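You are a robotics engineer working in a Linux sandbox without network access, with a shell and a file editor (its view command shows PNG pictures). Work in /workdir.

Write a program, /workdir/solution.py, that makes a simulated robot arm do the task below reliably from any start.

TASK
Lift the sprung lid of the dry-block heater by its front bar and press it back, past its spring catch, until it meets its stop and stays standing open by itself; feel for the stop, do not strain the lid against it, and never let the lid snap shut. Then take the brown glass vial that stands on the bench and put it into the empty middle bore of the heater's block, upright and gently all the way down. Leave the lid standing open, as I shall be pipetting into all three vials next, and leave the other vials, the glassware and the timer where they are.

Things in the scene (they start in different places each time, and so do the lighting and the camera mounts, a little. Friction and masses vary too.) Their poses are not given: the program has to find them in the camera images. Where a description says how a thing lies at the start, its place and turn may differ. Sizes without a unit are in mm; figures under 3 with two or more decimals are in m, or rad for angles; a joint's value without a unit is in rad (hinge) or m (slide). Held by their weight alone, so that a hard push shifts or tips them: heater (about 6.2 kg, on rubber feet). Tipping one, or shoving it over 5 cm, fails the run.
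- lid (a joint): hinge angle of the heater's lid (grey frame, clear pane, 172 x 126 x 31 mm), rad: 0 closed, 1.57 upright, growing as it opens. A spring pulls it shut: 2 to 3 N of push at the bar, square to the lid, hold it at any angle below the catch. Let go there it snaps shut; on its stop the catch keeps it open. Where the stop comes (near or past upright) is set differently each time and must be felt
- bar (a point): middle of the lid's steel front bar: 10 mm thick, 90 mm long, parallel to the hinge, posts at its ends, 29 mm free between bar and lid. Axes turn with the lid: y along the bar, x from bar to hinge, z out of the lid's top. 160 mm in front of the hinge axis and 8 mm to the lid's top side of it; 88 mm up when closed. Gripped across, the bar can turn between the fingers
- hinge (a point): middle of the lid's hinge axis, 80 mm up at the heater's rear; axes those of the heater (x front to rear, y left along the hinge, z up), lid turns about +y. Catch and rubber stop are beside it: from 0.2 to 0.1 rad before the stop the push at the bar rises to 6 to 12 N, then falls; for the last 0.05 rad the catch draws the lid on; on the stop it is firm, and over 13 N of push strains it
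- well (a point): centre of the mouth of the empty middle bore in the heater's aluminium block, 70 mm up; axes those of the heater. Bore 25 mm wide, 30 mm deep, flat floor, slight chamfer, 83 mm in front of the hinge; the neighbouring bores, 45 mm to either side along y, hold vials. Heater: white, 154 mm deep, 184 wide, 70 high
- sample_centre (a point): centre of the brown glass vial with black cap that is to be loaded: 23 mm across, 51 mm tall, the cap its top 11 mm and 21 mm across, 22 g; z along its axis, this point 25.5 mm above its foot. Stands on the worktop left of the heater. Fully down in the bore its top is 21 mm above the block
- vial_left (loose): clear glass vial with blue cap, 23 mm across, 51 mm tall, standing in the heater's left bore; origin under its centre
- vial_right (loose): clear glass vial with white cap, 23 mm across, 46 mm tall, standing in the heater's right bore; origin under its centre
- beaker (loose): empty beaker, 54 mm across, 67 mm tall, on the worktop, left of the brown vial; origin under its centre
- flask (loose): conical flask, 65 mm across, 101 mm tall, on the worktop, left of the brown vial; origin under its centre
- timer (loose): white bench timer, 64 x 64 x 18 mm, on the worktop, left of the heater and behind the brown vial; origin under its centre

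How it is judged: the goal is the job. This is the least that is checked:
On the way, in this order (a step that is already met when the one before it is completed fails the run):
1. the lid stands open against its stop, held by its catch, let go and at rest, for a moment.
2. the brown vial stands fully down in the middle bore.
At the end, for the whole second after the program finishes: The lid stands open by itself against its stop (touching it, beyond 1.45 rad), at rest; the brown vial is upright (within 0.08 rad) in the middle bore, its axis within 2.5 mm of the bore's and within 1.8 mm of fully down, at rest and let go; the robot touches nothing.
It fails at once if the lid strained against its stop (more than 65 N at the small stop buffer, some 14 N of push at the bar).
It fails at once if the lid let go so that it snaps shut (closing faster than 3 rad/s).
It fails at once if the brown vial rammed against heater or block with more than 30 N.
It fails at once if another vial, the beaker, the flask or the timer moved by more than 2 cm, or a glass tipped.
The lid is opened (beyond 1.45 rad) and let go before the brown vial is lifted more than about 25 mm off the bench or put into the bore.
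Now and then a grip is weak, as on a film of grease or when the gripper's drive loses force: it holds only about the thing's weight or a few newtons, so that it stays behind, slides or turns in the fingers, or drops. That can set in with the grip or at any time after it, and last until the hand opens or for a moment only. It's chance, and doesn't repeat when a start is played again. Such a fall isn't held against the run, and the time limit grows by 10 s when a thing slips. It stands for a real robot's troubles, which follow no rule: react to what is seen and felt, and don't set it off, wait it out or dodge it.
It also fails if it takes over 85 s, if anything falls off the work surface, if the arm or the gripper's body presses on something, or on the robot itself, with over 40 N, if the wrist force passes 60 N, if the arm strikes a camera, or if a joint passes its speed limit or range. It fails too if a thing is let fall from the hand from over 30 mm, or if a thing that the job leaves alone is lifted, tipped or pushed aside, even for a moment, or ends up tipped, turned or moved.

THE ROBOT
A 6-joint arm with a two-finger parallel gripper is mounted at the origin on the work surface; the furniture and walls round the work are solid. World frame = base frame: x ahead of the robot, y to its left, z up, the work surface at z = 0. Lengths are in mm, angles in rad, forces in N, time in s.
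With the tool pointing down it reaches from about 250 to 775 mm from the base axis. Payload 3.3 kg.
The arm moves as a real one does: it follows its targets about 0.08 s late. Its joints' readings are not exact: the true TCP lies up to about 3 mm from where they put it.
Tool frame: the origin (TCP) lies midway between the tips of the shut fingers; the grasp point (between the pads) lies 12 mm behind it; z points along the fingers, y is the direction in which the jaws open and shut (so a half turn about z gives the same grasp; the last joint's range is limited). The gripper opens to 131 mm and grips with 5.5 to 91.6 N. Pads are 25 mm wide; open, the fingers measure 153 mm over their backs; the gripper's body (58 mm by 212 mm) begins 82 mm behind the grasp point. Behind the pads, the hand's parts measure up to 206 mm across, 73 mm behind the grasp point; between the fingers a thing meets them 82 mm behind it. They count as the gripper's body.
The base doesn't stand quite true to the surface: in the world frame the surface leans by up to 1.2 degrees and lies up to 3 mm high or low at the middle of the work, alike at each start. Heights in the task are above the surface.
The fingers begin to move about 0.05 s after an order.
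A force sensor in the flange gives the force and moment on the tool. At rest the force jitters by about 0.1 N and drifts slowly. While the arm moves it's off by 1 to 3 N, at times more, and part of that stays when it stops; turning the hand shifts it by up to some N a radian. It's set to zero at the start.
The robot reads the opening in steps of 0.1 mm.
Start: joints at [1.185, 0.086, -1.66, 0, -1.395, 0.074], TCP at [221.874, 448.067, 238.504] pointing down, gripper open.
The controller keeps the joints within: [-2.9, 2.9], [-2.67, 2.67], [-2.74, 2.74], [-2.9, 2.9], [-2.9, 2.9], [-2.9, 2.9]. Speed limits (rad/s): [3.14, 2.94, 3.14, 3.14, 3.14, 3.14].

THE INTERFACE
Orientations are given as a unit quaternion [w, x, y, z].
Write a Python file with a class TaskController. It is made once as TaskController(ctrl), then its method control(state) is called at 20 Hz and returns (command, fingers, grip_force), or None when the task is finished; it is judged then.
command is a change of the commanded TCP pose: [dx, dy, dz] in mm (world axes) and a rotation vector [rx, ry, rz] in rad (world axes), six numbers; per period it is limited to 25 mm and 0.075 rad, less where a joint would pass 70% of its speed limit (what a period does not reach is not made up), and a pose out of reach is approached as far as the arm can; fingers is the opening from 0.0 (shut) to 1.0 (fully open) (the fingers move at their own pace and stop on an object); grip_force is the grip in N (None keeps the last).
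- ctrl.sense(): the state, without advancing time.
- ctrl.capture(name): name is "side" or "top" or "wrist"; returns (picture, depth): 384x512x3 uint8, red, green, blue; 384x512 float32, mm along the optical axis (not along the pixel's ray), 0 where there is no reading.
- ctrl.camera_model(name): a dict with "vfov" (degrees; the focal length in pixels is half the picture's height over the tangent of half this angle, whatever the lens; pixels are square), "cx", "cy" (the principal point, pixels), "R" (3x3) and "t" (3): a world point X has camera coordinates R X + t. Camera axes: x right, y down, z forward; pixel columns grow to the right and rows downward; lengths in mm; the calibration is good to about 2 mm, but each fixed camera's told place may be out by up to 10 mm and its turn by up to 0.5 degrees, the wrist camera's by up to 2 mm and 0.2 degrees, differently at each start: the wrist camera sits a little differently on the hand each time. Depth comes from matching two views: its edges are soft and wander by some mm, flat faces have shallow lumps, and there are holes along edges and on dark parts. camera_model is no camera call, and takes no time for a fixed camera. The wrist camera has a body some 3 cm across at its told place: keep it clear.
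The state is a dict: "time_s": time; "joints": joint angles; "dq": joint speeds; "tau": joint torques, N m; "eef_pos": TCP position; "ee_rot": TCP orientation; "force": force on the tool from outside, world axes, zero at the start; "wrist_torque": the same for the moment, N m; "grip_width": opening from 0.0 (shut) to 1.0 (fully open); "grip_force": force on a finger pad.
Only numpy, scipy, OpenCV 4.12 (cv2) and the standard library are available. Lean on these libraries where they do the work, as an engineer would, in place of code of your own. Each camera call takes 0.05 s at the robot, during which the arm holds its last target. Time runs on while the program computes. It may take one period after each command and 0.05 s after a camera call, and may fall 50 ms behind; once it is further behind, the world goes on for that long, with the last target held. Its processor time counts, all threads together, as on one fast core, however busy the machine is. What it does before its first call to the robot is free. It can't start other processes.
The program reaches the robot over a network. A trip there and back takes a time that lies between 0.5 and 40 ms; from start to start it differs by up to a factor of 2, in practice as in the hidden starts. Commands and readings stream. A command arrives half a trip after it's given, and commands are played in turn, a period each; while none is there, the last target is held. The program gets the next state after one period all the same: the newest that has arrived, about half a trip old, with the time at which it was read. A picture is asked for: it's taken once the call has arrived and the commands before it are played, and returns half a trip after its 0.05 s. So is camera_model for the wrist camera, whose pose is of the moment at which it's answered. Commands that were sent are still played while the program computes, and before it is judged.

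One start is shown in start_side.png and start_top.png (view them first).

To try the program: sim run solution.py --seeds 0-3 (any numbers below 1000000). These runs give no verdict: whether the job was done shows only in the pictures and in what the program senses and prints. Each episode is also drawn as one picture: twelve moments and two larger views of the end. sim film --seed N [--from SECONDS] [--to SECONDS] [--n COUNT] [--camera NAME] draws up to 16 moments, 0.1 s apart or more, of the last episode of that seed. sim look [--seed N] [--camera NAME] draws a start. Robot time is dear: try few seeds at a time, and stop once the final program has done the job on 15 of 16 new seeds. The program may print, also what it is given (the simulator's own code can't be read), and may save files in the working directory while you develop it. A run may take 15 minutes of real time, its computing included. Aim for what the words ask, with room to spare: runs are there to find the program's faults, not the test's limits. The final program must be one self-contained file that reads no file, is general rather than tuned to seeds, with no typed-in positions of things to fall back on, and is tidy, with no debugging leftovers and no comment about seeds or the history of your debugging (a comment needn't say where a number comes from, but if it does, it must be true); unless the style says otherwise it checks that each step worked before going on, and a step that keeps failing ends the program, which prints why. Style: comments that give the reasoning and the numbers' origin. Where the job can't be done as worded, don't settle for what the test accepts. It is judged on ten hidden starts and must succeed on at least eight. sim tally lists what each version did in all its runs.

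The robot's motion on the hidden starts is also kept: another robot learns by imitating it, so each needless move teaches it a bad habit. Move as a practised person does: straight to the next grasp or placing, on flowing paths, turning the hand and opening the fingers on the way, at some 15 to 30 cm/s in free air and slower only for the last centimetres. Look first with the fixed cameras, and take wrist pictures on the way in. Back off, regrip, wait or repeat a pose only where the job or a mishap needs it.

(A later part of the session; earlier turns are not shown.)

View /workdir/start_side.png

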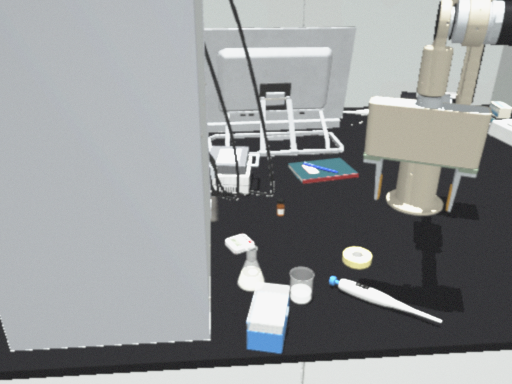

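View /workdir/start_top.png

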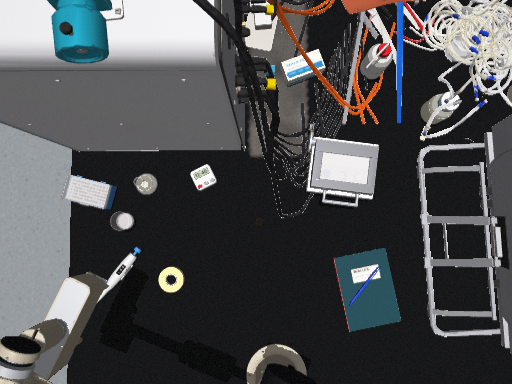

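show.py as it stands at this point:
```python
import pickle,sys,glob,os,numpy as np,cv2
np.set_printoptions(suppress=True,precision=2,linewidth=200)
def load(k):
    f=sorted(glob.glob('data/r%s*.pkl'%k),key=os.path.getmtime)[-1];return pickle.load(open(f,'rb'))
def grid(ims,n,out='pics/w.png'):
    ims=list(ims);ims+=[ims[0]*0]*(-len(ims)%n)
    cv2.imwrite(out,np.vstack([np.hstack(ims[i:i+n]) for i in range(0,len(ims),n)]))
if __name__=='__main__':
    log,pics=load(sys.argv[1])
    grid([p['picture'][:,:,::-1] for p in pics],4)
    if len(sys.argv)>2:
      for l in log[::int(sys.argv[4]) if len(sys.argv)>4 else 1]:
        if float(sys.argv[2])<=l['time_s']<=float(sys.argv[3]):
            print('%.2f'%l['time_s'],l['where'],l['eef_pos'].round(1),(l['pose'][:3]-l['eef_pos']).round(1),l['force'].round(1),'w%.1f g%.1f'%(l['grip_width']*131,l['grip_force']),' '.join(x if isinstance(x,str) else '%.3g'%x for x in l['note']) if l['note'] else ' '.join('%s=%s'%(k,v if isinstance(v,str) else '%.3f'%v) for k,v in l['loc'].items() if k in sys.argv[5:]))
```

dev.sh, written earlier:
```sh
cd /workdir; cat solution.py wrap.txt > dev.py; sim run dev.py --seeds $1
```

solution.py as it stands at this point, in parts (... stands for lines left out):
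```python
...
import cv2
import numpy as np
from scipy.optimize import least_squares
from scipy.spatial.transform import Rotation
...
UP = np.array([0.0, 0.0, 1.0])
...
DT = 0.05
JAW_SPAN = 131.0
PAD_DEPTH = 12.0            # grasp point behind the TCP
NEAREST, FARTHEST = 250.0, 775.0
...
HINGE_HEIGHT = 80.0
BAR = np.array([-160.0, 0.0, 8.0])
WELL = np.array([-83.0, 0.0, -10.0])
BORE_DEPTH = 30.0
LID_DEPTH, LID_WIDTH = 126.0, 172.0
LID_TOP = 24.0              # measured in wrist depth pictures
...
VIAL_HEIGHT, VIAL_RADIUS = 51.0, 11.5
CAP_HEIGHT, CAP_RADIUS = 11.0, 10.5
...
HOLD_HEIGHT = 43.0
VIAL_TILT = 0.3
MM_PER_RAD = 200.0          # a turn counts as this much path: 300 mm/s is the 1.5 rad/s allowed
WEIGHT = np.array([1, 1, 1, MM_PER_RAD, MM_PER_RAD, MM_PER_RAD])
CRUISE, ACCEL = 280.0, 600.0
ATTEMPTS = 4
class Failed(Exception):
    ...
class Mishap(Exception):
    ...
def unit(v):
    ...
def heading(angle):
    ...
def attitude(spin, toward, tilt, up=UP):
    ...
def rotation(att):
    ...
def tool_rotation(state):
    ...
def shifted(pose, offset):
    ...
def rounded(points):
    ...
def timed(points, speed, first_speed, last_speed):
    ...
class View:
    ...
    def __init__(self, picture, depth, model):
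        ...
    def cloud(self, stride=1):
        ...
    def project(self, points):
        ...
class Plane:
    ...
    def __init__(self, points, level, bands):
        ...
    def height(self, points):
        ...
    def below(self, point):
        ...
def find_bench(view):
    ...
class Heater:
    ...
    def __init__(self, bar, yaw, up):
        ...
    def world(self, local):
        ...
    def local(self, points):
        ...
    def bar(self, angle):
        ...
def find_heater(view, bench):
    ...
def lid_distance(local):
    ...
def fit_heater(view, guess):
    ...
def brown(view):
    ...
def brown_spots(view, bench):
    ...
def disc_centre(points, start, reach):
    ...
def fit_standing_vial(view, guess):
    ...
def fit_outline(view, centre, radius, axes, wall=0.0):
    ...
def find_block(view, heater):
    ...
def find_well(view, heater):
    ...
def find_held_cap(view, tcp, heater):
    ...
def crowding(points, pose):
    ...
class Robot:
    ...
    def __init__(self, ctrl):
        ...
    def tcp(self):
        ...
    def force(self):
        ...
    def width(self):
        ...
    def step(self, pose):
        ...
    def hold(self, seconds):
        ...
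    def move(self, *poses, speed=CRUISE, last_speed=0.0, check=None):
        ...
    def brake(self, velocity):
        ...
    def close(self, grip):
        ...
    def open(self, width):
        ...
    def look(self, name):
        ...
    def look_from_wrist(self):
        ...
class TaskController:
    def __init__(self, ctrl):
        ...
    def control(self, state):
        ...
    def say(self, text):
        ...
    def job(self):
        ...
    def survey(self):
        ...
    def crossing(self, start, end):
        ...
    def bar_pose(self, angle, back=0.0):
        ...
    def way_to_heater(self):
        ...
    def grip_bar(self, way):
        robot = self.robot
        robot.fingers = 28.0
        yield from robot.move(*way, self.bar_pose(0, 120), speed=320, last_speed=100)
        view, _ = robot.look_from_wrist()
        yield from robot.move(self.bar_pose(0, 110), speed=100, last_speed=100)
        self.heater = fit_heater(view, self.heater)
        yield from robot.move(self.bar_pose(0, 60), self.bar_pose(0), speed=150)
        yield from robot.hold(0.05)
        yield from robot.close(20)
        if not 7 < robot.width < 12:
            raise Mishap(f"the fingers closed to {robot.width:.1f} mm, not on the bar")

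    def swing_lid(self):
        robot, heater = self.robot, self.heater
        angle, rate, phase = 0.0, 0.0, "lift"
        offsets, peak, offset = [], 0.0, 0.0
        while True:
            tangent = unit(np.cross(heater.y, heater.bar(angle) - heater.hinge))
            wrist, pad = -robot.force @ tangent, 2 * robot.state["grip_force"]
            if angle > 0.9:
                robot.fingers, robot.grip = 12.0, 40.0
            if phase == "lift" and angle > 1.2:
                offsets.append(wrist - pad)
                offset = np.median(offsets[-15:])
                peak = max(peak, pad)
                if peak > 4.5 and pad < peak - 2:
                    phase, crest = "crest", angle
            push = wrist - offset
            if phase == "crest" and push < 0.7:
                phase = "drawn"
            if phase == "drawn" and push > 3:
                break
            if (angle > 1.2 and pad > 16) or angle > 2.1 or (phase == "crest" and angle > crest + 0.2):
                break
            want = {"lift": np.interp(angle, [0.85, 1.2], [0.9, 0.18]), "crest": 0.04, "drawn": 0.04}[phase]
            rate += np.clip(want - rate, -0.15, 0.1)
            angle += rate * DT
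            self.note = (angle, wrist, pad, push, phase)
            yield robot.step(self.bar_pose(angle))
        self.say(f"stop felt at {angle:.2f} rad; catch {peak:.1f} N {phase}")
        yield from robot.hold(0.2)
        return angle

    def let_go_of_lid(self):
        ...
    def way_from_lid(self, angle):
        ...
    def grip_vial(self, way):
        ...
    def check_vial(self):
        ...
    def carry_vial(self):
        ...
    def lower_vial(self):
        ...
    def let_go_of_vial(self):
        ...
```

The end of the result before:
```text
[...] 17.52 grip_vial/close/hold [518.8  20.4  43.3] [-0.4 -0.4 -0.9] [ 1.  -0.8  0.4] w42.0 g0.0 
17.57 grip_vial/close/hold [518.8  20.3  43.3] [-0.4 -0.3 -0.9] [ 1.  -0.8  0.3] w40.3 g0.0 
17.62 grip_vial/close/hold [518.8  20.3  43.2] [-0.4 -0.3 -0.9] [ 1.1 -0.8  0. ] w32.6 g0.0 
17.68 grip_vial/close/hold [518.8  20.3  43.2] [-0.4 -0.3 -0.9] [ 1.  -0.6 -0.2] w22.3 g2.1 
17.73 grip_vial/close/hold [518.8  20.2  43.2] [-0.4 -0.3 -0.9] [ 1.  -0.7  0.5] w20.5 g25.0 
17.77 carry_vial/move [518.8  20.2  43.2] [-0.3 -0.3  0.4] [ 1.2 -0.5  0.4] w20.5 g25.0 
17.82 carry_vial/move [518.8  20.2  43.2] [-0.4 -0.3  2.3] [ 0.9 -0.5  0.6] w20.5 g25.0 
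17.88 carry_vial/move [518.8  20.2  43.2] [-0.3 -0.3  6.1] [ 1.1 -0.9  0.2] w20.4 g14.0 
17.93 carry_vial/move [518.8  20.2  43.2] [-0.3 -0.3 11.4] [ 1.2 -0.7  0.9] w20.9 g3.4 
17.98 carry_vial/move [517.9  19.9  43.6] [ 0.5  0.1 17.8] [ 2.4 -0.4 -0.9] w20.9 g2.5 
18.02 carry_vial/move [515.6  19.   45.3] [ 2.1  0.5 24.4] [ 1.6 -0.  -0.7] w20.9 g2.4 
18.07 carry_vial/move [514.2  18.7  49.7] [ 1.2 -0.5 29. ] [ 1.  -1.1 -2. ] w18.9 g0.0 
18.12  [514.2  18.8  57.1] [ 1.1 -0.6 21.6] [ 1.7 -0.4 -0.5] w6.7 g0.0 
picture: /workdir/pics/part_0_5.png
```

```bash
cd /workdir; python3 - <<'E'
s=open('solution.py').read()
s=s.replace("yield from robot.close(20)","yield from robot.close(8)")
s=s.replace('''            if angle > 0.9:
                robot.fingers, robot.grip = 12.0, 40.0
''','''            radial = np.cross(tangent, heater.y)
            if angle > 0.55:
                robot.fingers, robot.grip = 12.0, 30.0 if robot.width > 11 else 8.0
            else:
                pull = (robot.force - free) @ radial
                give = np.clip(give + 0.04 * (pull - np.clip(pull, -3, 3)), -3, 3)
''')
s=s.replace("offsets, peak, offset = [], 0.0, 0.0","offsets, peak, offset, give, free = [], 0.0, 0.0, 0.0, self.free")
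s=s.replace("        yield from robot.close(8)","        self.free = robot.force\n        yield from robot.close(8)")
s=s.replace('''self.note = (angle, wrist, pad, push, phase)
            yield robot.step(self.bar_pose(angle))''','''self.note = (angle, wrist, pad, push, give, phase)
            yield robot.step(shifted(self.bar_pose(angle), give * radial))''')
s=s.replace('phase == "drawn" and push > 3','phase == "drawn" and push > 1 and pad > 7.5')
s=s.replace('''        yield from robot.hold(0.2)
        return angle''','''        yield from robot.hold(0.3)
        robot.look_from_wrist()
        while angle > crest + 0.03:
            angle -= 0.003
            self.note = (angle, -robot.force @ tangent, 2 * robot.state["grip_force"], "back")
            if -robot.force @ tangent - offset < -2 and robot.state["grip_force"] > 0.6:
                break
            yield robot.step(shifted(self.bar_pose(angle), give * radial))
        yield from robot.hold(0.3)
        robot.look_from_wrist()
        return angle''')
open('solution.py','w').write(s)
E
sh dev.sh 1; python3 show.py '' 4.3 6.6 | cut -c1-140;python3 show.py '' 6.6 30 2| grep swing | cut -c1-140; python3 show.py '' 12 40 | grep -E "lower|let_go_of_vial"| cut -c1-160
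```

View /workdir/pics/w.png

```text
seed 1: ran (27.81 s)
  peaks (forces smoothed over 0.04 s; joint_speed as a share of its limit): {'wrist_N': 20.22, 'joint_speed': 0.36}
  printed:
    lane 434.6900021622481 vial [594.73876014 200.55940897   0.        ]
     13.8 s  stop felt at 2.01 rad; catch 7.2 N drawn
    spin 0.20000000000000007 foot [5.87038737e+02 1.95398431e+02 2.18473080e-01]
    width 19.75485592315902 [0.54847256 0.41514909 1.07690945]
    well [-5.162554   -0.61971405 -0.44169887] hang [  0.53301622   2.37222396 -44.03969037] [3.22078013e-03 2.53160672e-03 4.10390798e-06]
    depth 0.4535054969269932 [-0.32095475  0.5121158   3.60946545]
     26.5 s  stopped: rim
    saved r68457_21833
seed 1 drawn, picture: /workdir/pics/film_12_1.png
1 run
4.33 grip_bar/move [ 450.6 -104.7   83.9] [ 3.6 -0.1 -2.5] [-5.7  3.9 -1.4] w27.9 g0.0 
4.38 grip_bar/move [ 452.1 -104.8   83.1] [ 2.3 -0.1 -2.3] [-5.5  4.4 -1.5] w27.9 g0.0 
4.43 grip_bar/move [ 453.2 -104.8   82.4] [ 1.5 -0.  -2.1] [-5.4  3.8 -1.6] w27.9 g0.0 
4.48 grip_bar/hold [ 453.8 -104.8   81.9] [ 0.9 -0.1 -1.6] [-5.7  3.9 -1.6] w27.9 g0.0 
4.53 grip_bar/close/hold [ 454.3 -104.7   81.5] [ 0.5 -0.1 -1.2] [-5.5  4.  -1.7] w27.9 g0.0 
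4.58 grip_bar/close/hold [ 454.6 -104.7   81.2] [ 0.1 -0.1 -0.9] [-5.4  4.  -1.4] w27.9 g0.0 
4.63 grip_bar/close/hold [ 454.7 -104.7   81. ] [ 0.  -0.1 -0.7] [-5.3  4.2 -1.7] w27.1 g0.0 
4.68 grip_bar/close/hold [ 454.8 -104.7   81. ] [-0.  -0.2 -0.7] [-5.6  4.2 -1.6] w20.1 g0.0 
4.73 grip_bar/close/hold [ 454.2 -104.5   80.5] [ 0.6 -0.3 -0.2] [-30.1   0.8  -5. ] w12.1 g8.8 
4.78 swing_lid [ 454.1 -104.4   80.4] [ 0.1 -0.4  0.8] [-25.2  -0.6  -1.7] w12.0 g8.1 0.005 2.82 16.3 2.82 0.667 lift
4.83 swing_lid [ 454.1 -104.5   80.3] [-0.5 -0.4  2.5] [-23.9  -0.8  -0.4] w12.0 g8.0 0.015 1.6 16 1.6 1.29 lift
4.88 swing_lid [ 454.1 -104.4   80.3] [-0.9 -0.4  4.9] [-23.4  -1.2  -0.5] w12.0 g7.9 0.03 1.93 15.9 1.93 1.88 lift
4.93 swing_lid [ 453.6 -104.3   80.1] [-0.8 -0.6  8.3] [-23.7  -5.6  -1.6] w10.9 g8.0 0.05 3.41 16 3.41 2.49 lift
4.98 swing_lid [ 453.  -104.2   80.7] [-0.1 -0.7 11.9] [-17.7  -7.6  -3.7] w9.7 g8.0 0.075 5.35 16.1 5.35 2.85 lift
5.03 swing_lid [ 452.9 -104.3   82.5] [ 0.6 -0.5 14.8] [-8.9 -3.7 -3.8] w9.7 g8.0 0.105 4.87 16 4.87 2.86 lift
5.08 swing_lid [ 453.  -104.3   85.6] [ 1.5 -0.5 17.4] [-5.1 -1.1 -5. ] w9.7 g8.0 0.14 5.71 16 5.71 2.86 lift
5.13 swing_lid [ 453.4 -104.3   89.9] [ 2.5 -0.5 19.5] [-3.3  0.6 -4.7] w9.7 g8.0 0.18 5.22 16 5.22 2.86 lift
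5.18 swing_lid [ 453.9 -104.4   94.9] [ 3.7 -0.4 21.5] [-2.7  2.7 -4.7] w9.7 g8.0 0.225 5.19 16 5.19 2.84 lift
5.23 swing_lid [ 454.7 -104.4  100.8] [ 4.8 -0.4 22.5] [-2.6  4.9 -5.8] w9.7 g8.0 0.27 6.27 16 6.27 2.8 lift
5.28 swing_lid [ 455.9 -104.2  107.5] [ 5.9 -0.5 22.7] [-3.1  2.7 -6.6] w9.7 g8.0 0.315 7.24 16 7.24 2.77 lift
5.33 swing_lid [ 457.4 -104.1  114.7] [ 7.  -0.6 22.1] [-2.3  3.3 -6.5] w9.7 g8.0 0.36 6.89 16 6.89 2.7 lift
5.38 swing_lid [ 459.6 -104.1  122.6] [ 7.8 -0.6 20.8] [-3.   5.  -6.6] w9.7 g8.0 0.405 7.23 16 7.23 2.65 lift
5.43 swing_lid [ 462.3 -104.   130.9] [ 8.2 -0.7 18.9] [-4.8  6.4 -5.7] w9.7 g8.0 0.45 7.19 16 7.19 2.65 lift
5.48 swing_lid [ 465.3 -103.8  138.6] [ 8.7 -0.8 17.5] [-6.8  7.1 -3.5] w9.7 g8.0 0.495 6.25 16 6.25 2.65 lift
5.53 swing_lid [ 468.3 -103.7  145.4] [ 9.4 -0.9 16.8] [-6.4  6.7 -3.1] w9.7 g8.0 0.54 5.94 16 5.94 2.65 lift
5.58 swing_lid [ 471.4 -103.5  151.7] [10.3 -1.1 16.4] [-6.5  7.1 -4.2] w9.7 g8.0 0.585 7.08 16 7.08 2.65 lift
5.63 swing_lid [ 474.7 -103.4  157.8] [11.2 -1.2 16.1] [-6.3  7.8 -3.6] w9.7 g8.0 0.63 6.62 16 6.62 2.65 lift
5.68 swing_lid [ 478.3 -103.3  163.8] [12.1 -1.2 15.6] [-6.9  7.3 -4.6] w9.7 g8.0 0.675 7.82 16 7.82 2.65 lift
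5.73 swing_lid [ 482.3 -103.1  169.8] [12.9 -1.3 15. ] [-7.1  6.4 -3.3] w10.3 g0.9 0.72 7.13 1.77 7.13 2.65 lift
5.78 swing_lid [ 486.7 -103.3  175.7] [13.5 -1.1 14.2] [-6.7  5.8 -3.7] w11.5 g1.0 0.765 7.27 1.92 7.27 2.65 lift
5.83 swing_lid [ 491.2 -103.3  181.3] [14.1 -1.  13.4] [-6.8  5.5 -2.6] w11.8 g1.0 0.81 6.69 1.91 6.69 2.65 lift
5.88 swing_lid [ 496.  -103.2  186.7] [14.8 -1.  12.7] [-7.3  5.9 -3.1] w12.0 g0.9 0.855 7.51 1.9 7.51 2.65 lift
5.93 swing_lid [ 501.  -103.1  191.8] [15.4 -1.1 11.9] [-7.1  5.9 -2.8] w12.0 g1.0 0.899 7.26 2.02 7.26 2.65 lift
5.98 swing_lid [ 506.1 -103.   196.7] [15.5 -1.2 10.7] [-9.3  5.1 -2.5] w12.0 g1.1 0.939 8.95 2.19 8.95 2.65 lift
6.03 swing_lid [ 511.5 -102.8  201.3] [14.8 -1.3  9.1] [-7.9  5.5 -0.3] w12.1 g1.2 0.975 6.68 2.41 6.68 2.65 lift
6.08 swing_lid [ 517.  -102.7  205.6] [13.7 -1.4  7.5] [-7.4  6.3  0.6] w12.1 g1.5 1.01 5.98 2.99 5.98 2.65 lift
6.13 swing_lid [ 522.5 -102.6  209.5] [12.2 -1.4  5.9] [-8.1  7.1  0.6] w12.1 g1.6 1.04 6.66 3.23 6.66 2.65 lift
6.18 swing_lid [ 527.6 -102.7  212.7] [10.7 -1.3  4.5] [-8.5  6.3  1.4] w12.1 g1.6 1.06 6.74 3.19 6.74 2.65 lift
6.23 swing_lid [ 532.1 -102.7  215.4] [ 9.5 -1.2  3.5] [-8.8  6.9  1.3] w12.1 g1.6 1.09 7.25 3.15 7.25 2.65 lift
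6.28 swing_lid [ 536.1 -102.7  217.5] [ 8.5 -1.2  2.8] [-8.4  5.8  1.3] w12.1 g1.6 1.11 7.04 3.12 7.04 2.65 lift
6.33 swing_lid [ 539.7 -102.7  219.4] [ 7.7 -1.3  2.1] [-8.8  5.8  0.6] w12.1 g1.5 1.12 7.76 2.98 7.76 2.65 lift
6.38 swing_lid [ 543.1 -102.6  221. ] [ 6.9 -1.3  1.5] [-8.9  5.8  1.2] w12.1 g1.5 1.14 7.7 2.99 7.7 2.65 lift
6.43 swing_lid [ 546.4 -102.7  222.4] [ 5.8 -1.2  1.1] [-7.4  6.3  2. ] w12.1 g1.5 1.16 6.05 2.93 6.05 2.65 lift
6.48 swing_lid [ 549.2 -102.9  223.4] [ 5.  -1.   0.8] [-7.4  5.1  0.9] w12.1 g1.4 1.17 6.56 2.79 6.56 2.65 lift
6.53 swing_lid [ 551.2 -103.   224.1] [ 4.9 -0.8  0.8] [-7.9  5.7  1.1] w12.1 g1.4 1.18 6.96 2.71 6.96 2.65 lift
6.58 swing_lid [ 552.8 -103.   224.7] [ 5.  -0.8  0.8] [-8.5  5.9  1.4] w12.1 g1.4 1.19 7.45 2.71 7.45 2.65 lift
6.68 swing_lid [ 556.2 -103.1  226. ] [ 4.5 -0.7  0.5] [-8.6  5.4  0.7] w12.1 g1.3 1.21 7.9 2.52 2.52 2.65 lift
6.78 swing_lid [ 559.4 -103.3  227. ] [ 4.1 -0.4  0.4] [-8.4  5.7  0.8] w12.1 g1.3 1.23 7.71 2.51 2.51 2.65 lift
6.88 swing_lid [ 562.2 -103.5  227.7] [ 4.1 -0.2  0.5] [-7.8  5.6  0.9] w12.1 g1.2 1.25 7.17 2.5 1.98 2.65 lift
6.98 swing_lid [ 565.  -103.6  228.4] [ 4.2 -0.1  0.5] [-8.   5.   1.2] w12.1 g1.2 1.27 7.32 2.46 2.13 2.65 lift
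7.08 swing_lid [ 567.8 -103.6  229.2] [ 4.1 -0.1  0.5] [-8.2  4.8  1.8] w12.1 g1.2 1.28 7.48 2.46 2.46 2.65 lift
7.18 swing_lid [ 570.7 -103.6  229.9] [ 4.1 -0.   0.5] [-8.6  4.8  0.8] w12.1 g1.2 1.3 8.1 2.36 2.92 2.65 lift
7.28 swing_lid [ 573.5 -103.6  230.5] [ 4.1 -0.   0.5] [-7.8  3.9  1.2] w12.1 g1.2 1.32 7.37 2.31 2.23 2.65 lift
7.38 swing_lid [ 576.4 -103.5  231.2] [ 4.2 -0.   0.4] [-8.2  4.1  1.7] w12.1 g1.1 1.34 7.7 2.29 2.51 2.65 lift
7.48 swing_lid [ 579.3 -103.5  231.7] [ 4.2 -0.   0.3] [-7.9  4.5  1.7] w12.1 g1.1 1.36 7.47 2.24 2.28 2.65 lift
7.58 swing_lid [ 582.2 -103.5  232.3] [ 4.2 -0.1  0.2] [-8.   4.2  1.5] w12.1 g1.1 1.37 7.6 2.18 2.36 2.65 lift
7.68 swing_lid [ 585.  -103.4  232.8] [ 4.2 -0.1  0.2] [-7.5  3.4  1.6] w12.1 g1.1 1.39 7.16 2.13 1.96 2.65 lift
7.78 swing_lid [ 587.9 -103.4  233.2] [ 4.2 -0.1  0.1] [-7.7  3.6  1.8] w12.1 g1.0 1.41 7.4 2.09 2.16 2.65 lift
7.88 swing_lid [ 590.8 -103.3  233.6] [ 4.2 -0.1  0.1] [-7.5  4.2  1.1] w12.1 g1.0 1.43 7.26 2.04 2.02 2.65 lift
7.98 swing_lid [ 593.7 -103.3  233.9] [ 4.2 -0.1 -0. ] [-7.5  4.   1.9] w12.1 g1.0 1.45 7.25 2 2 2.65 lift
8.08 swing_lid [ 596.7 -103.2  234.2] [ 4.2 -0.1 -0.1] [-7.7  4.4  1.6] w12.1 g1.0 1.46 7.56 1.96 2.28 2.65 lift
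8.18 swing_lid [ 599.6 -103.2  234.4] [ 4.3 -0.2 -0.2] [-7.1  4.3  1.1] w12.1 g1.0 1.48 7 1.94 1.74 2.65 lift
8.28 swing_lid [ 602.5 -103.1  234.6] [ 4.2 -0.2 -0.3] [-8.   4.5  1.4] w12.1 g0.9 1.5 7.88 1.9 2.6 2.65 lift
8.38 swing_lid [ 605.4 -103.1  234.7] [ 4.3 -0.2 -0.3] [-7.6  4.3  1.7] w12.1 g0.9 1.52 7.48 1.87 2.17 2.65 lift
8.48 swing_lid [ 608.4 -103.1  234.8] [ 4.3 -0.2 -0.4] [-7.1  4.6  0.7] w12.1 g0.9 1.54 7.08 1.83 1.7 2.65 lift
8.58 swing_lid [ 611.3 -103.   234.8] [ 4.3 -0.2 -0.5] [-7.3  4.7  0.8] w12.1 g0.9 1.55 7.3 1.82 1.82 2.65 lift
8.68 swing_lid [ 614.2 -103.   234.8] [ 4.3 -0.2 -0.6] [-7.3  4.4  0.7] w12.1 g0.9 1.57 7.25 1.77 1.72 2.65 lift
8.78 swing_lid [ 617.1 -103.   234.7] [ 4.3 -0.2 -0.6] [-7.   4.7  0.7] w12.1 g0.9 1.59 7.02 1.75 1.54 2.65 lift
8.88 swing_lid [ 620.1 -103.   234.5] [ 4.3 -0.2 -0.7] [-7.5  4.2  1. ] w12.1 g0.9 1.61 7.49 1.72 1.96 2.65 lift
8.98 swing_lid [ 623.  -102.9  234.4] [ 4.2 -0.2 -0.8] [-7.4  4.6  0.7] w12.1 g0.8 1.63 7.37 1.7 1.82 2.65 lift
9.08 swing_lid [ 625.9 -102.9  234.1] [ 4.2 -0.2 -0.9] [-6.9  4.   0.8] w12.1 g0.9 1.64 6.88 1.71 1.39 2.65 lift
9.18 swing_lid [ 628.8 -102.9  233.8] [ 4.2 -0.1 -1. ] [-6.9  4.5  1.2] w12.1 g0.8 1.66 6.9 1.65 1.42 2.65 lift
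9.28 swing_lid [ 631.7 -102.8  233.5] [ 4.2 -0.2 -1. ] [-7.  5.  1.] w12.1 g0.8 1.68 7 1.63 1.52 2.65 lift
9.38 swing_lid [ 634.7 -102.8  233.1] [ 4.2 -0.2 -1.1] [-7.8  4.3  0.8] w12.1 g0.8 1.7 7.82 1.63 2.34 2.65 lift
9.48 swing_lid [ 637.5 -102.8  232.6] [ 4.2 -0.2 -1.2] [-7.   4.6  0.7] w12.1 g0.8 1.72 6.94 1.64 1.53 2.65 lift
9.58 swing_lid [ 640.4 -102.8  232.1] [ 4.2 -0.2 -1.3] [-7.3  5.   1.4] w12.0 g0.8 1.73 7.37 1.61 1.78 2.65 lift
9.68 swing_lid [ 643.3 -102.7  231.6] [ 4.2 -0.2 -1.4] [-6.7  4.3  0.9] w12.0 g0.8 1.75 6.67 1.6 1.25 2.65 lift
9.78 swing_lid [ 646.2 -102.7  230.9] [ 4.2 -0.1 -1.4] [-7.2  4.   1.3] w12.0 g0.8 1.77 7.27 1.6 1.86 2.65 lift
9.88 swing_lid [ 648.9 -102.7  230.3] [ 4.3 -0.1 -1.5] [-8.2  4.2  1.7] w12.1 g1.3 1.79 8.33 2.57 2.9 2.65 lift
9.98 swing_lid [ 651.5 -102.7  229.7] [ 4.5 -0.1 -1.7] [-9.7  4.7  2.8] w12.1 g2.0 1.81 10 3.9 4.38 2.65 lift
10.08 swing_lid [ 654.2 -102.7  229. ] [ 4.6 -0.  -1.9] [-10.8   4.3   4.8] w12.1 g2.9 1.82 11.7 5.79 6 2.65 lift
10.18 swing_lid [ 656.6 -102.8  228.3] [ 5.  0. -2.] [-13.4   4.8   6.6] w12.1 g3.6 1.84 14.7 7.22 8.94 2.65 lift
10.28 swing_lid [ 659.4 -102.8  227.5] [ 5.   0.1 -2.2] [-12.8   4.    6.6] w12.1 g3.5 1.86 14.2 7.03 8.43 2.65 lift
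10.38 swing_lid [ 662.2 -102.7  226.5] [ 3.8 -0.  -1.8] [-7.7  4.5  1.9] w12.1 g1.3 1.87 7.85 2.58 1.95 2.65 crest
10.48 swing_lid [ 665.  -102.5  225.1] [ 1.7 -0.1 -0.6] [-4.3  4.1 -0.1] w12.0 g0.0 1.87 3.96 0 -1.94 2.65 drawn
10.58 swing_lid [ 666.  -102.5  224.3] [ 1.3 -0.2 -0. ] [-3.7  4.4 -0.4] w12.0 g0.6 1.88 3.34 1.13 -2.55 2.65 drawn
10.68 swing_lid [ 666.4 -102.4  224.4] [ 1.5 -0.2 -0.4] [-3.6  3.9 -1.5] w12.0 g0.8 1.88 2.81 1.53 -3.08 2.65 drawn
10.78 swing_lid [ 667.  -102.4  224.5] [ 1.5 -0.2 -0.7] [-3.8  4.7 -1.5] w12.0 g0.6 1.89 3.01 1.25 -2.88 2.65 drawn
10.88 swing_lid [ 667.9 -102.5  224.5] [ 1.2 -0.2 -0.9] [-3.9  4.1 -0.8] w12.0 g0.4 1.89 3.32 0.722 -2.57 2.65 drawn
10.98 swing_lid [ 668.6 -102.5  224.2] [ 1.1 -0.2 -0.8] [-4.5  4.3 -0.6] w12.0 g0.2 1.89 3.98 0.432 -1.91 2.65 drawn
11.08 swing_lid [ 669.3 -102.5  223.9] [ 1.1 -0.1 -0.8] [-5.3  4.4  0. ] w12.0 g0.0 1.9 4.93 0.099 -0.965 2.65 drawn
11.18 swing_lid [ 669.9 -102.5  223.7] [ 1.  -0.1 -0.8] [-5.1  4.1 -0.4] w12.0 g0.0 1.9 4.53 0 -1.36 2.65 drawn
11.28 swing_lid [ 670.6 -102.5  223.4] [ 0.9 -0.1 -0.8] [-5.1  3.9 -0.4] w12.0 g0.0 1.91 4.5 0 -1.39 2.65 drawn
11.38 swing_lid [ 671.3 -102.5  223.2] [ 0.9 -0.1 -0.8] [-4.8  4.  -0.3] w12.0 g0.0 1.91 4.33 0 -1.56 2.65 drawn
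11.48 swing_lid [ 671.9 -102.5  223. ] [ 0.8 -0.1 -0.8] [-5.   3.9 -0.3] w12.0 g0.0 1.91 4.47 0 -1.42 2.65 drawn
11.58 swing_lid [ 672.5 -102.5  222.7] [ 0.8 -0.2 -0.8] [-5.3  3.9 -0.1] w12.0 g0.2 1.92 4.83 0.381 -1.06 2.65 drawn
11.68 swing_lid [ 673.1 -102.5  222.5] [ 0.8 -0.1 -0.8] [-6.2  3.5 -0.2] w12.0 g0.4 1.92 5.61 0.839 -0.285 2.65 drawn
11.78 swing_lid [ 673.7 -102.5  222.2] [ 0.8 -0.1 -0.8] [-6.4  3.8  0. ] w12.0 g0.6 1.93 5.83 1.19 -0.058 2.65 drawn
11.88 swing_lid [ 674.3 -102.5  222. ] [ 0.8 -0.1 -0.9] [-7.   3.8  0.7] w12.0 g0.8 1.93 6.68 1.5 0.792 2.65 drawn
11.98 swing_lid [ 675.  -102.4  221.7] [ 0.8 -0.1 -0.8] [-5.9  3.3  0.1] w12.0 g0.5 1.93 5.44 0.954 -0.453 2.65 drawn
12.08 swing_lid [ 675.6 -102.5  221.5] [ 0.8 -0.1 -0.9] [-6.2  3.4  0.2] w12.0 g0.5 1.94 5.69 1.09 -0.203 2.65 drawn
12.18 swing_lid [ 676.2 -102.4  221.2] [ 0.8 -0.2 -0.8] [-6.   3.7  0.2] w12.0 g0.4 1.94 5.53 0.774 -0.36 2.65 drawn
12.28 swing_lid [ 676.8 -102.4  220.9] [ 0.8 -0.2 -0.8] [-6.2  3.8  0.3] w12.0 g0.5 1.95 5.73 0.911 -0.156 2.65 drawn
12.38 swing_lid [ 677.4 -102.4  220.6] [ 0.8 -0.2 -0.8] [-6.   3.6  0.1] w12.0 g0.4 1.95 5.45 0.729 -0.444 2.65 drawn
12.48 swing_lid [ 678.  -102.4  220.4] [ 0.8 -0.2 -0.8] [-6.8  3.8  0.9] w12.0 g0.6 1.95 6.54 1.14 0.652 2.65 drawn
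12.58 swing_lid [ 678.6 -102.4  220.1] [ 0.8 -0.2 -0.9] [-7.   4.2  0.9] w12.0 g0.8 1.96 6.67 1.61 0.781 2.65 drawn
12.68 swing_lid [ 679.1 -102.4  219.9] [ 0.8 -0.2 -0.9] [-7.5  3.9  1.6] w12.1 g1.0 1.96 7.43 1.92 1.54 2.65 drawn
12.78 swing_lid [ 679.7 -102.4  219.6] [ 0.8 -0.2 -0.9] [-8.4  3.9  1.8] w12.1 g1.2 1.97 8.37 2.46 2.48 2.65 drawn
12.88 swing_lid [ 680.3 -102.4  219.4] [ 0.8 -0.2 -0.9] [-8.4  3.8  2.1] w12.1 g1.4 1.97 8.39 2.88 2.5 2.65 drawn
12.98 swing_lid [ 680.9 -102.4  219.1] [ 0.8 -0.2 -0.9] [-8.8  3.4  2.4] w12.1 g1.7 1.97 8.96 3.41 3.07 2.65 drawn
13.08 swing_lid [ 681.4 -102.4  218.8] [ 0.8 -0.2 -1. ] [-9.7  3.8  3. ] w12.1 g1.9 1.98 9.99 3.85 4.09 2.65 drawn
13.18 swing_lid [ 682.  -102.4  218.6] [ 0.8 -0.1 -1. ] [-10.2   3.6   3.5] w12.1 g2.2 1.98 10.7 4.34 4.81 2.65 drawn
13.28 swing_lid [ 682.6 -102.4  218.3] [ 0.8 -0.1 -1. ] [-10.5   3.8   4.1] w12.1 g2.4 1.99 11.2 4.84 5.3 2.65 drawn
13.38 swing_lid [ 683.2 -102.4  218. ] [ 0.8 -0.2 -1. ] [-11.3   3.7   4.4] w12.1 g2.7 1.99 12 5.38 6.14 2.65 drawn
13.48 swing_lid [ 683.7 -102.4  217.8] [ 0.9 -0.1 -1.1] [-12.    3.3   4.9] w12.1 g3.0 1.99 12.9 5.91 6.96 2.65 drawn
13.58 swing_lid [ 684.3 -102.4  217.5] [ 0.9 -0.1 -1.1] [-12.9   3.3   5.2] w12.1 g3.2 2 13.8 6.43 7.91 2.65 drawn
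13.68 swing_lid [ 684.9 -102.4  217.3] [ 0.9 -0.1 -1.2] [-12.8   3.4   5.3] w12.1 g3.5 2 13.8 6.95 7.87 2.65 drawn
13.78 swing_lid [ 685.4 -102.4  217. ] [ 0.9 -0.1 -1.2] [-13.7   3.8   5.7] w12.1 g3.7 2.01 14.7 7.45 8.82 2.65 drawn
13.88 swing_lid/hold [ 686.  -102.4  216.7] [ 0.4 -0.  -0.9] [-14.1   3.7   6. ] w12.1 g4.0 
13.98 swing_lid/hold [ 686.3 -102.4  216.6] [ 0.  -0.  -0.7] [-14.3   4.1   6.6] w12.1 g4.0 
14.08 swing_lid/hold [ 686.3 -102.4  216.5] [ 0.  -0.1 -0.7] [-14.3   4.2   6.3] w12.1 g4.0 
14.27 swing_lid [ 686.3 -102.4  216.5] [-0.8 -0.1 -0.3] [-14.3   4.    6.1] w12.1 g4.0 2 15.4 7.97 back
14.37 swing_lid [ 686.3 -102.4  216.6] [-1.7 -0.1  0.1] [-14.4   4.    6. ] w12.1 g4.0 1.99 15.5 7.97 back
14.47 swing_lid [ 686.3 -102.4  216.5] [-2.6 -0.1  0.6] [-14.4   4.1   6.1] w12.1 g4.0 1.99 15.5 7.97 back
14.57 swing_lid [ 686.3 -102.4  216.6] [-3.4 -0.1  1. ] [-14.4   3.8   5.4] w12.1 g4.0 1.98 15.2 7.94 back
14.67 swing_lid [ 685.7 -102.4  216.8] [-3.7 -0.1  1.2] [-12.7   3.3   5.6] w12.1 g3.4 1.98 13.8 6.81 back
14.77 swing_lid [ 684.9 -102.3  217.2] [-3.7 -0.2  1.2] [-11.7   3.1   4.7] w12.1 g3.0 1.97 12.5 6 back
14.87 swing_lid [ 684.  -102.3  217.6] [-3.7 -0.2  1.2] [-11.2   2.5   4.2] w12.1 g2.6 1.96 11.8 5.27 back
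14.97 swing_lid [ 683.2 -102.3  218. ] [-3.8 -0.3  1.2] [-10.2   2.    3.6] w12.1 g2.3 1.96 10.7 4.54 back
15.07 swing_lid [ 682.3 -102.2  218.3] [-3.8 -0.4  1.3] [-9.2  2.2  2.8] w12.1 g1.9 1.95 9.46 3.86 back
15.17 swing_lid [ 681.2 -102.   218.6] [-3.5 -0.6  1.4] [-7.9  2.8  1.4] w12.1 g1.3 1.95 7.62 2.59 back
15.27 swing_lid [ 679.5 -101.8  219.1] [-2.7 -0.7  1.3] [-6.3  3.4 -0.4] w12.1 g0.6 1.94 5.32 1.16 back
15.37 swing_lid [ 678.1 -101.7  219.9] [-2.2 -0.9  0.9] [-4.5  3.5 -0.4] w12.0 g0.0 1.93 3.76 0 back
15.47 swing_lid [ 677.1 -101.6  220.8] [-2.  -1.   0.3] [-4.7  3.7 -0.6] w12.0 g0.0 1.93 3.88 0 back
15.57 swing_lid [ 676.1 -101.4  221.4] [-1.9 -1.2  0.1] [-4.9  4.  -0.9] w12.0 g0.0 1.92 3.9 0 back
15.67 swing_lid [ 675.2 -101.4  221.8] [-2.  -1.3  0.1] [-4.3  3.7 -1.5] w12.0 g0.3 1.92 3.07 0.691 back
15.77 swing_lid/hold [ 674.4 -101.3  222.3] [-1.6 -1.3 -0.2] [-3.3  3.6 -1.7] w12.0 g0.6 1.91 2.14 1.29 back
15.87 swing_lid/hold [ 673.6 -101.5  222.6] [-0.7 -1.1 -0.5] [-3.1  5.1 -1.7] w12.1 g1.0 
15.97 swing_lid/hold [ 673.4 -101.5  222.7] [-0.5 -1.1 -0.6] [-2.9  6.1 -1.4] w12.1 g1.1 
24.02 lower_vial/move [ 487.  -104.1  141.6] [ 3.5 -0.5 -0.9] [-4.1  0.2 -1. ] w19.8 g25.0 
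24.07 lower_vial/move [ 487.5 -104.   141.6] [ 6.2 -0.9 -1.3] [-4.6 -0.2 -1. ] w19.8 g25.0 
24.12 lower_vial/move [ 488.6 -103.9  141.6] [ 9.3 -1.3 -1.9] [-4.5 -0.4 -0.5] w19.8 g25.0 
24.18 lower_vial/move [ 490.5 -104.   141.5] [11.8 -1.6 -2.5] [-4.9  0.   0.4] w19.8 g25.0 
24.23 lower_vial/move [ 493.5 -104.3  141.3] [13.2 -1.7 -3.3] [-5.3  0.2 -0.4] w19.8 g25.0 
24.27 lower_vial/move [ 497.7 -104.8  140.9] [13.2 -1.6 -4.2] [-3.7 -0.4  0.4] w19.8 g25.0 
24.32 lower_vial/move [ 502.4 -105.3  140.1] [12.5 -1.4 -5.2] [-3.5 -1.2 -0.3] w19.8 g25.0 
24.38 lower_vial/move [ 507.1 -105.7  138.9] [10.7 -1.2 -6.4] [-3.6 -0.2 -0.5] w19.8 g25.0 
24.43 lower_vial/move [ 511.5 -106.1  137.3] [ 8.  -0.9 -7.2] [-3.2 -0.9 -0.7] w19.8 g25.0 
24.48 lower_vial/move [ 515.4 -106.5  135.2] [ 4.7 -0.6 -7.3] [-3.  -0.3 -0.8] w19.8 g25.0 
24.52 lower_vial/move [ 518.4 -106.8  132.7] [ 1.8 -0.4 -6.7] [-2.4 -0.2 -1.2] w19.8 g25.0 
24.57 lower_vial/move [ 520.1 -107.   130. ] [ 0.2 -0.2 -5.3] [-3.3 -0.5 -0.9] w19.8 g25.0 
24.62 lower_vial/move [ 520.9 -107.1  127.9] [-0.6 -0.  -4.3] [-4.1  0.2 -1.7] w19.8 g25.0 
24.68 lower_vial/move [ 521.8 -107.3  127.1] [-1.6  0.2 -4.4] [-3.9  0.2 -1.3] w19.8 g25.0 
24.73 lower_vial [ 522.6 -107.5  126.9] [-2.7  0.4 -4.8] [-3.4  0.2 -0.2] w19.8 g25.0 -10.2 2.41 -0.4 0.0017 0 0 0
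24.77 lower_vial [ 522.7 -107.6  126.3] [-3.1  0.5 -4.9] [-3.2 -0.  -0.5] w19.8 g25.0 -9.65 2.49 -0.445 0.00183 0.196 -0.21 -0.266
24.82 lower_vial [ 522.3 -107.5  125.4] [-2.9  0.5 -4.5] [-3.8  0.1 -0.7] w19.8 g25.0 -8.74 2.06 -0.4 0.00158 -0.466 0.0586 -0.339
24.88 lower_vial [ 521.6 -107.5  124.3] [-2.3  0.5 -4.1] [-3.8 -0.4 -0.4] w19.8 g25.0 -7.68 1.34 -0.321 0.00116 -0.281 -0.498 0.0642
24.93 lower_vial [ 520.8 -107.3  123.3] [-1.7  0.4 -3.7] [-3.7 -0.  -0.9] w19.8 g25.0 -6.67 0.608 -0.197 0.000635 -0.0371 0.124 -0.409
24.98 lower_vial [ 520.3 -107.3  122.5] [-1.1  0.4 -3.4] [-3.6 -0.4 -1.2] w19.8 g25.0 -5.82 0.0439 -0.132 0.000299 0.0811 -0.337 -0.525
25.02 lower_vial [ 519.9 -107.2  121.7] [-0.7  0.3 -3.2] [-3.3 -0.2 -0.4] w19.8 g25.0 -5.03 -0.334 -0.0985 9.34e-05 0.324 0.0861 0.569
25.07 lower_vial [ 519.7 -107.2  120.9] [-0.4  0.3 -3.1] [-3.4 -0.2 -0.3] w19.8 g25.0 -4.25 -0.555 -0.0735 -3.77e-05 0.0993 0.0295 0.34
25.12 lower_vial [ 519.6 -107.2  120.2] [-0.3  0.3 -2.9] [-3.4  0.  -0.4] w19.8 g25.0 -3.52 -0.629 -0.081 -4.74e-05 0.018 0.201 0.0812
25.18 lower_vial [ 519.5 -107.3  119.4] [-0.1  0.4 -2.8] [-3.2  0.1 -0.1] w19.8 g25.0 -2.76 -0.679 -0.1 -2.41e-05 0.257 0.149 0.357
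25.23 lower_vial [ 519.5 -107.2  118.7] [-0.1  0.3 -2.6] [-3.9 -0.2 -0.3] w19.8 g25.0 -2.01 -0.669 -0.0487 -0.000131 -0.458 -0.0562 0.187
25.27 lower_vial [ 519.6 -107.1  118. ] [-0.   0.2 -2.5] [-3.6  0.  -0.2] w19.8 g25.0 -1.3 -0.634 0.0609 -0.000353 -0.0998 0.107 0.254
25.32 lower_vial [ 519.6 -107.   117.3] [ 0.   0.1 -2.4] [-3.3 -0.1 -0.2] w19.8 g25.0 -0.611 -0.593 0.135 -0.000498 0.114 -0.0114 0.232
25.38 lower_vial [ 519.7 -107.   116.6] [-0.   0.1 -2.4] [-4.1  0.1 -0.5] w19.8 g25.0 0.0472 -0.539 0.158 -0.000528 -0.651 0.207 -0.02
25.43 lower_vial/hold [ 520.  -107.   116.2] [-0.4  0.1 -1.9] [-3.8  0.4  3.2] w19.8 g25.0 
25.48 lower_vial/hold [ 520.5 -107.1  116. ] [-0.9  0.2 -1.7] [-3.1  0.7  4.2] w19.8 g25.1 
25.52 lower_vial/hold [ 520.9 -107.1  115.8] [-1.2  0.2 -1.6] [-2.9  0.3  4.8] w19.8 g25.1 
25.57 lower_vial/hold [ 521.  -107.   115.7] [-1.3  0.1 -1.5] [-3.1  0.2  5.2] w19.8 g25.1 
25.62 lower_vial/hold [ 521.  -106.9  115.7] [-1.3  0.  -1.5] [-3.  -0.   4.9] w19.8 g25.1 
25.68 lower_vial/hold [ 521.  -106.9  115.8] [-1.4  0.  -1.5] [-3.1 -0.   4.8] w19.8 g25.1 
25.73 lower_vial/hold [ 521.  -106.9  115.7] [-1.3  0.  -1.5] [-3.   0.1  5. ] w19.8 g25.1 
25.77 lower_vial/hold [ 521.  -106.9  115.7] [-1.3  0.  -1.5] [-3.  -0.1  5.1] w19.8 g25.1 
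25.82 lower_vial/move [ 521.  -106.9  115.7] [-1.3  0.  -0.7] [-3.  -0.2  5. ] w19.8 g25.1 
25.88 lower_vial/move [ 520.9 -106.9  115.7] [-1.3  0.   0.4] [-2.9  0.2  5. ] w19.8 g25.1 
25.93 lower_vial/move [ 521.  -106.9  115.7] [-1.3  0.   1.5] [-2.7  0.1  4.9] w19.8 g25.1 
25.98 lower_vial/move [ 521.  -106.9  115.7] [-1.3  0.   2. ] [-3.   0.2  4.6] w19.8 g25.1 
26.02 lower_vial/move [ 521.  -106.9  115.7] [-1.3  0.   2.5] [-3.1  0.1  4.7] w19.8 g25.1 
26.07 lower_vial/hold [ 521.  -106.9  115.7] [-1.4  0.   2.5] [-2.8 -0.   5. ] w19.8 g25.1 
26.12 lower_vial/hold [ 520.7 -106.9  115.7] [-1.1 -0.   2.6] [-2.6  0.1  6.4] w19.8 g25.1 
26.18 lower_vial/hold [ 520.4 -106.8  115.6] [-0.8 -0.1  2.7] [-2.7 -0.2  4.4] w19.8 g25.1 
26.23 lower_vial/hold [ 519.8 -106.7  115.3] [-0.2 -0.2  2.9] [-3.   0.  -0.1] w19.8 g25.0 
26.27 lower_vial/hold [ 519.2 -106.5  115.1] [ 0.4 -0.4  3.1] [-2.7 -0.3 -0.1] w19.8 g25.0 
26.32 lower_vial/hold [ 518.9 -106.5  115.1] [ 0.7 -0.4  3.2] [-2.7 -0.1 -0.6] w19.8 g25.0 
26.38 lower_vial/hold [ 518.7 -106.4  115.2] [ 0.9 -0.5  3. ] [-3.1 -0.2 -1.4] w19.8 g25.0 
26.43 lower_vial/hold [ 518.6 -106.4  115.6] [ 1.  -0.5  2.7] [-3.3 -0.4 -1.1] w19.8 g25.0
```

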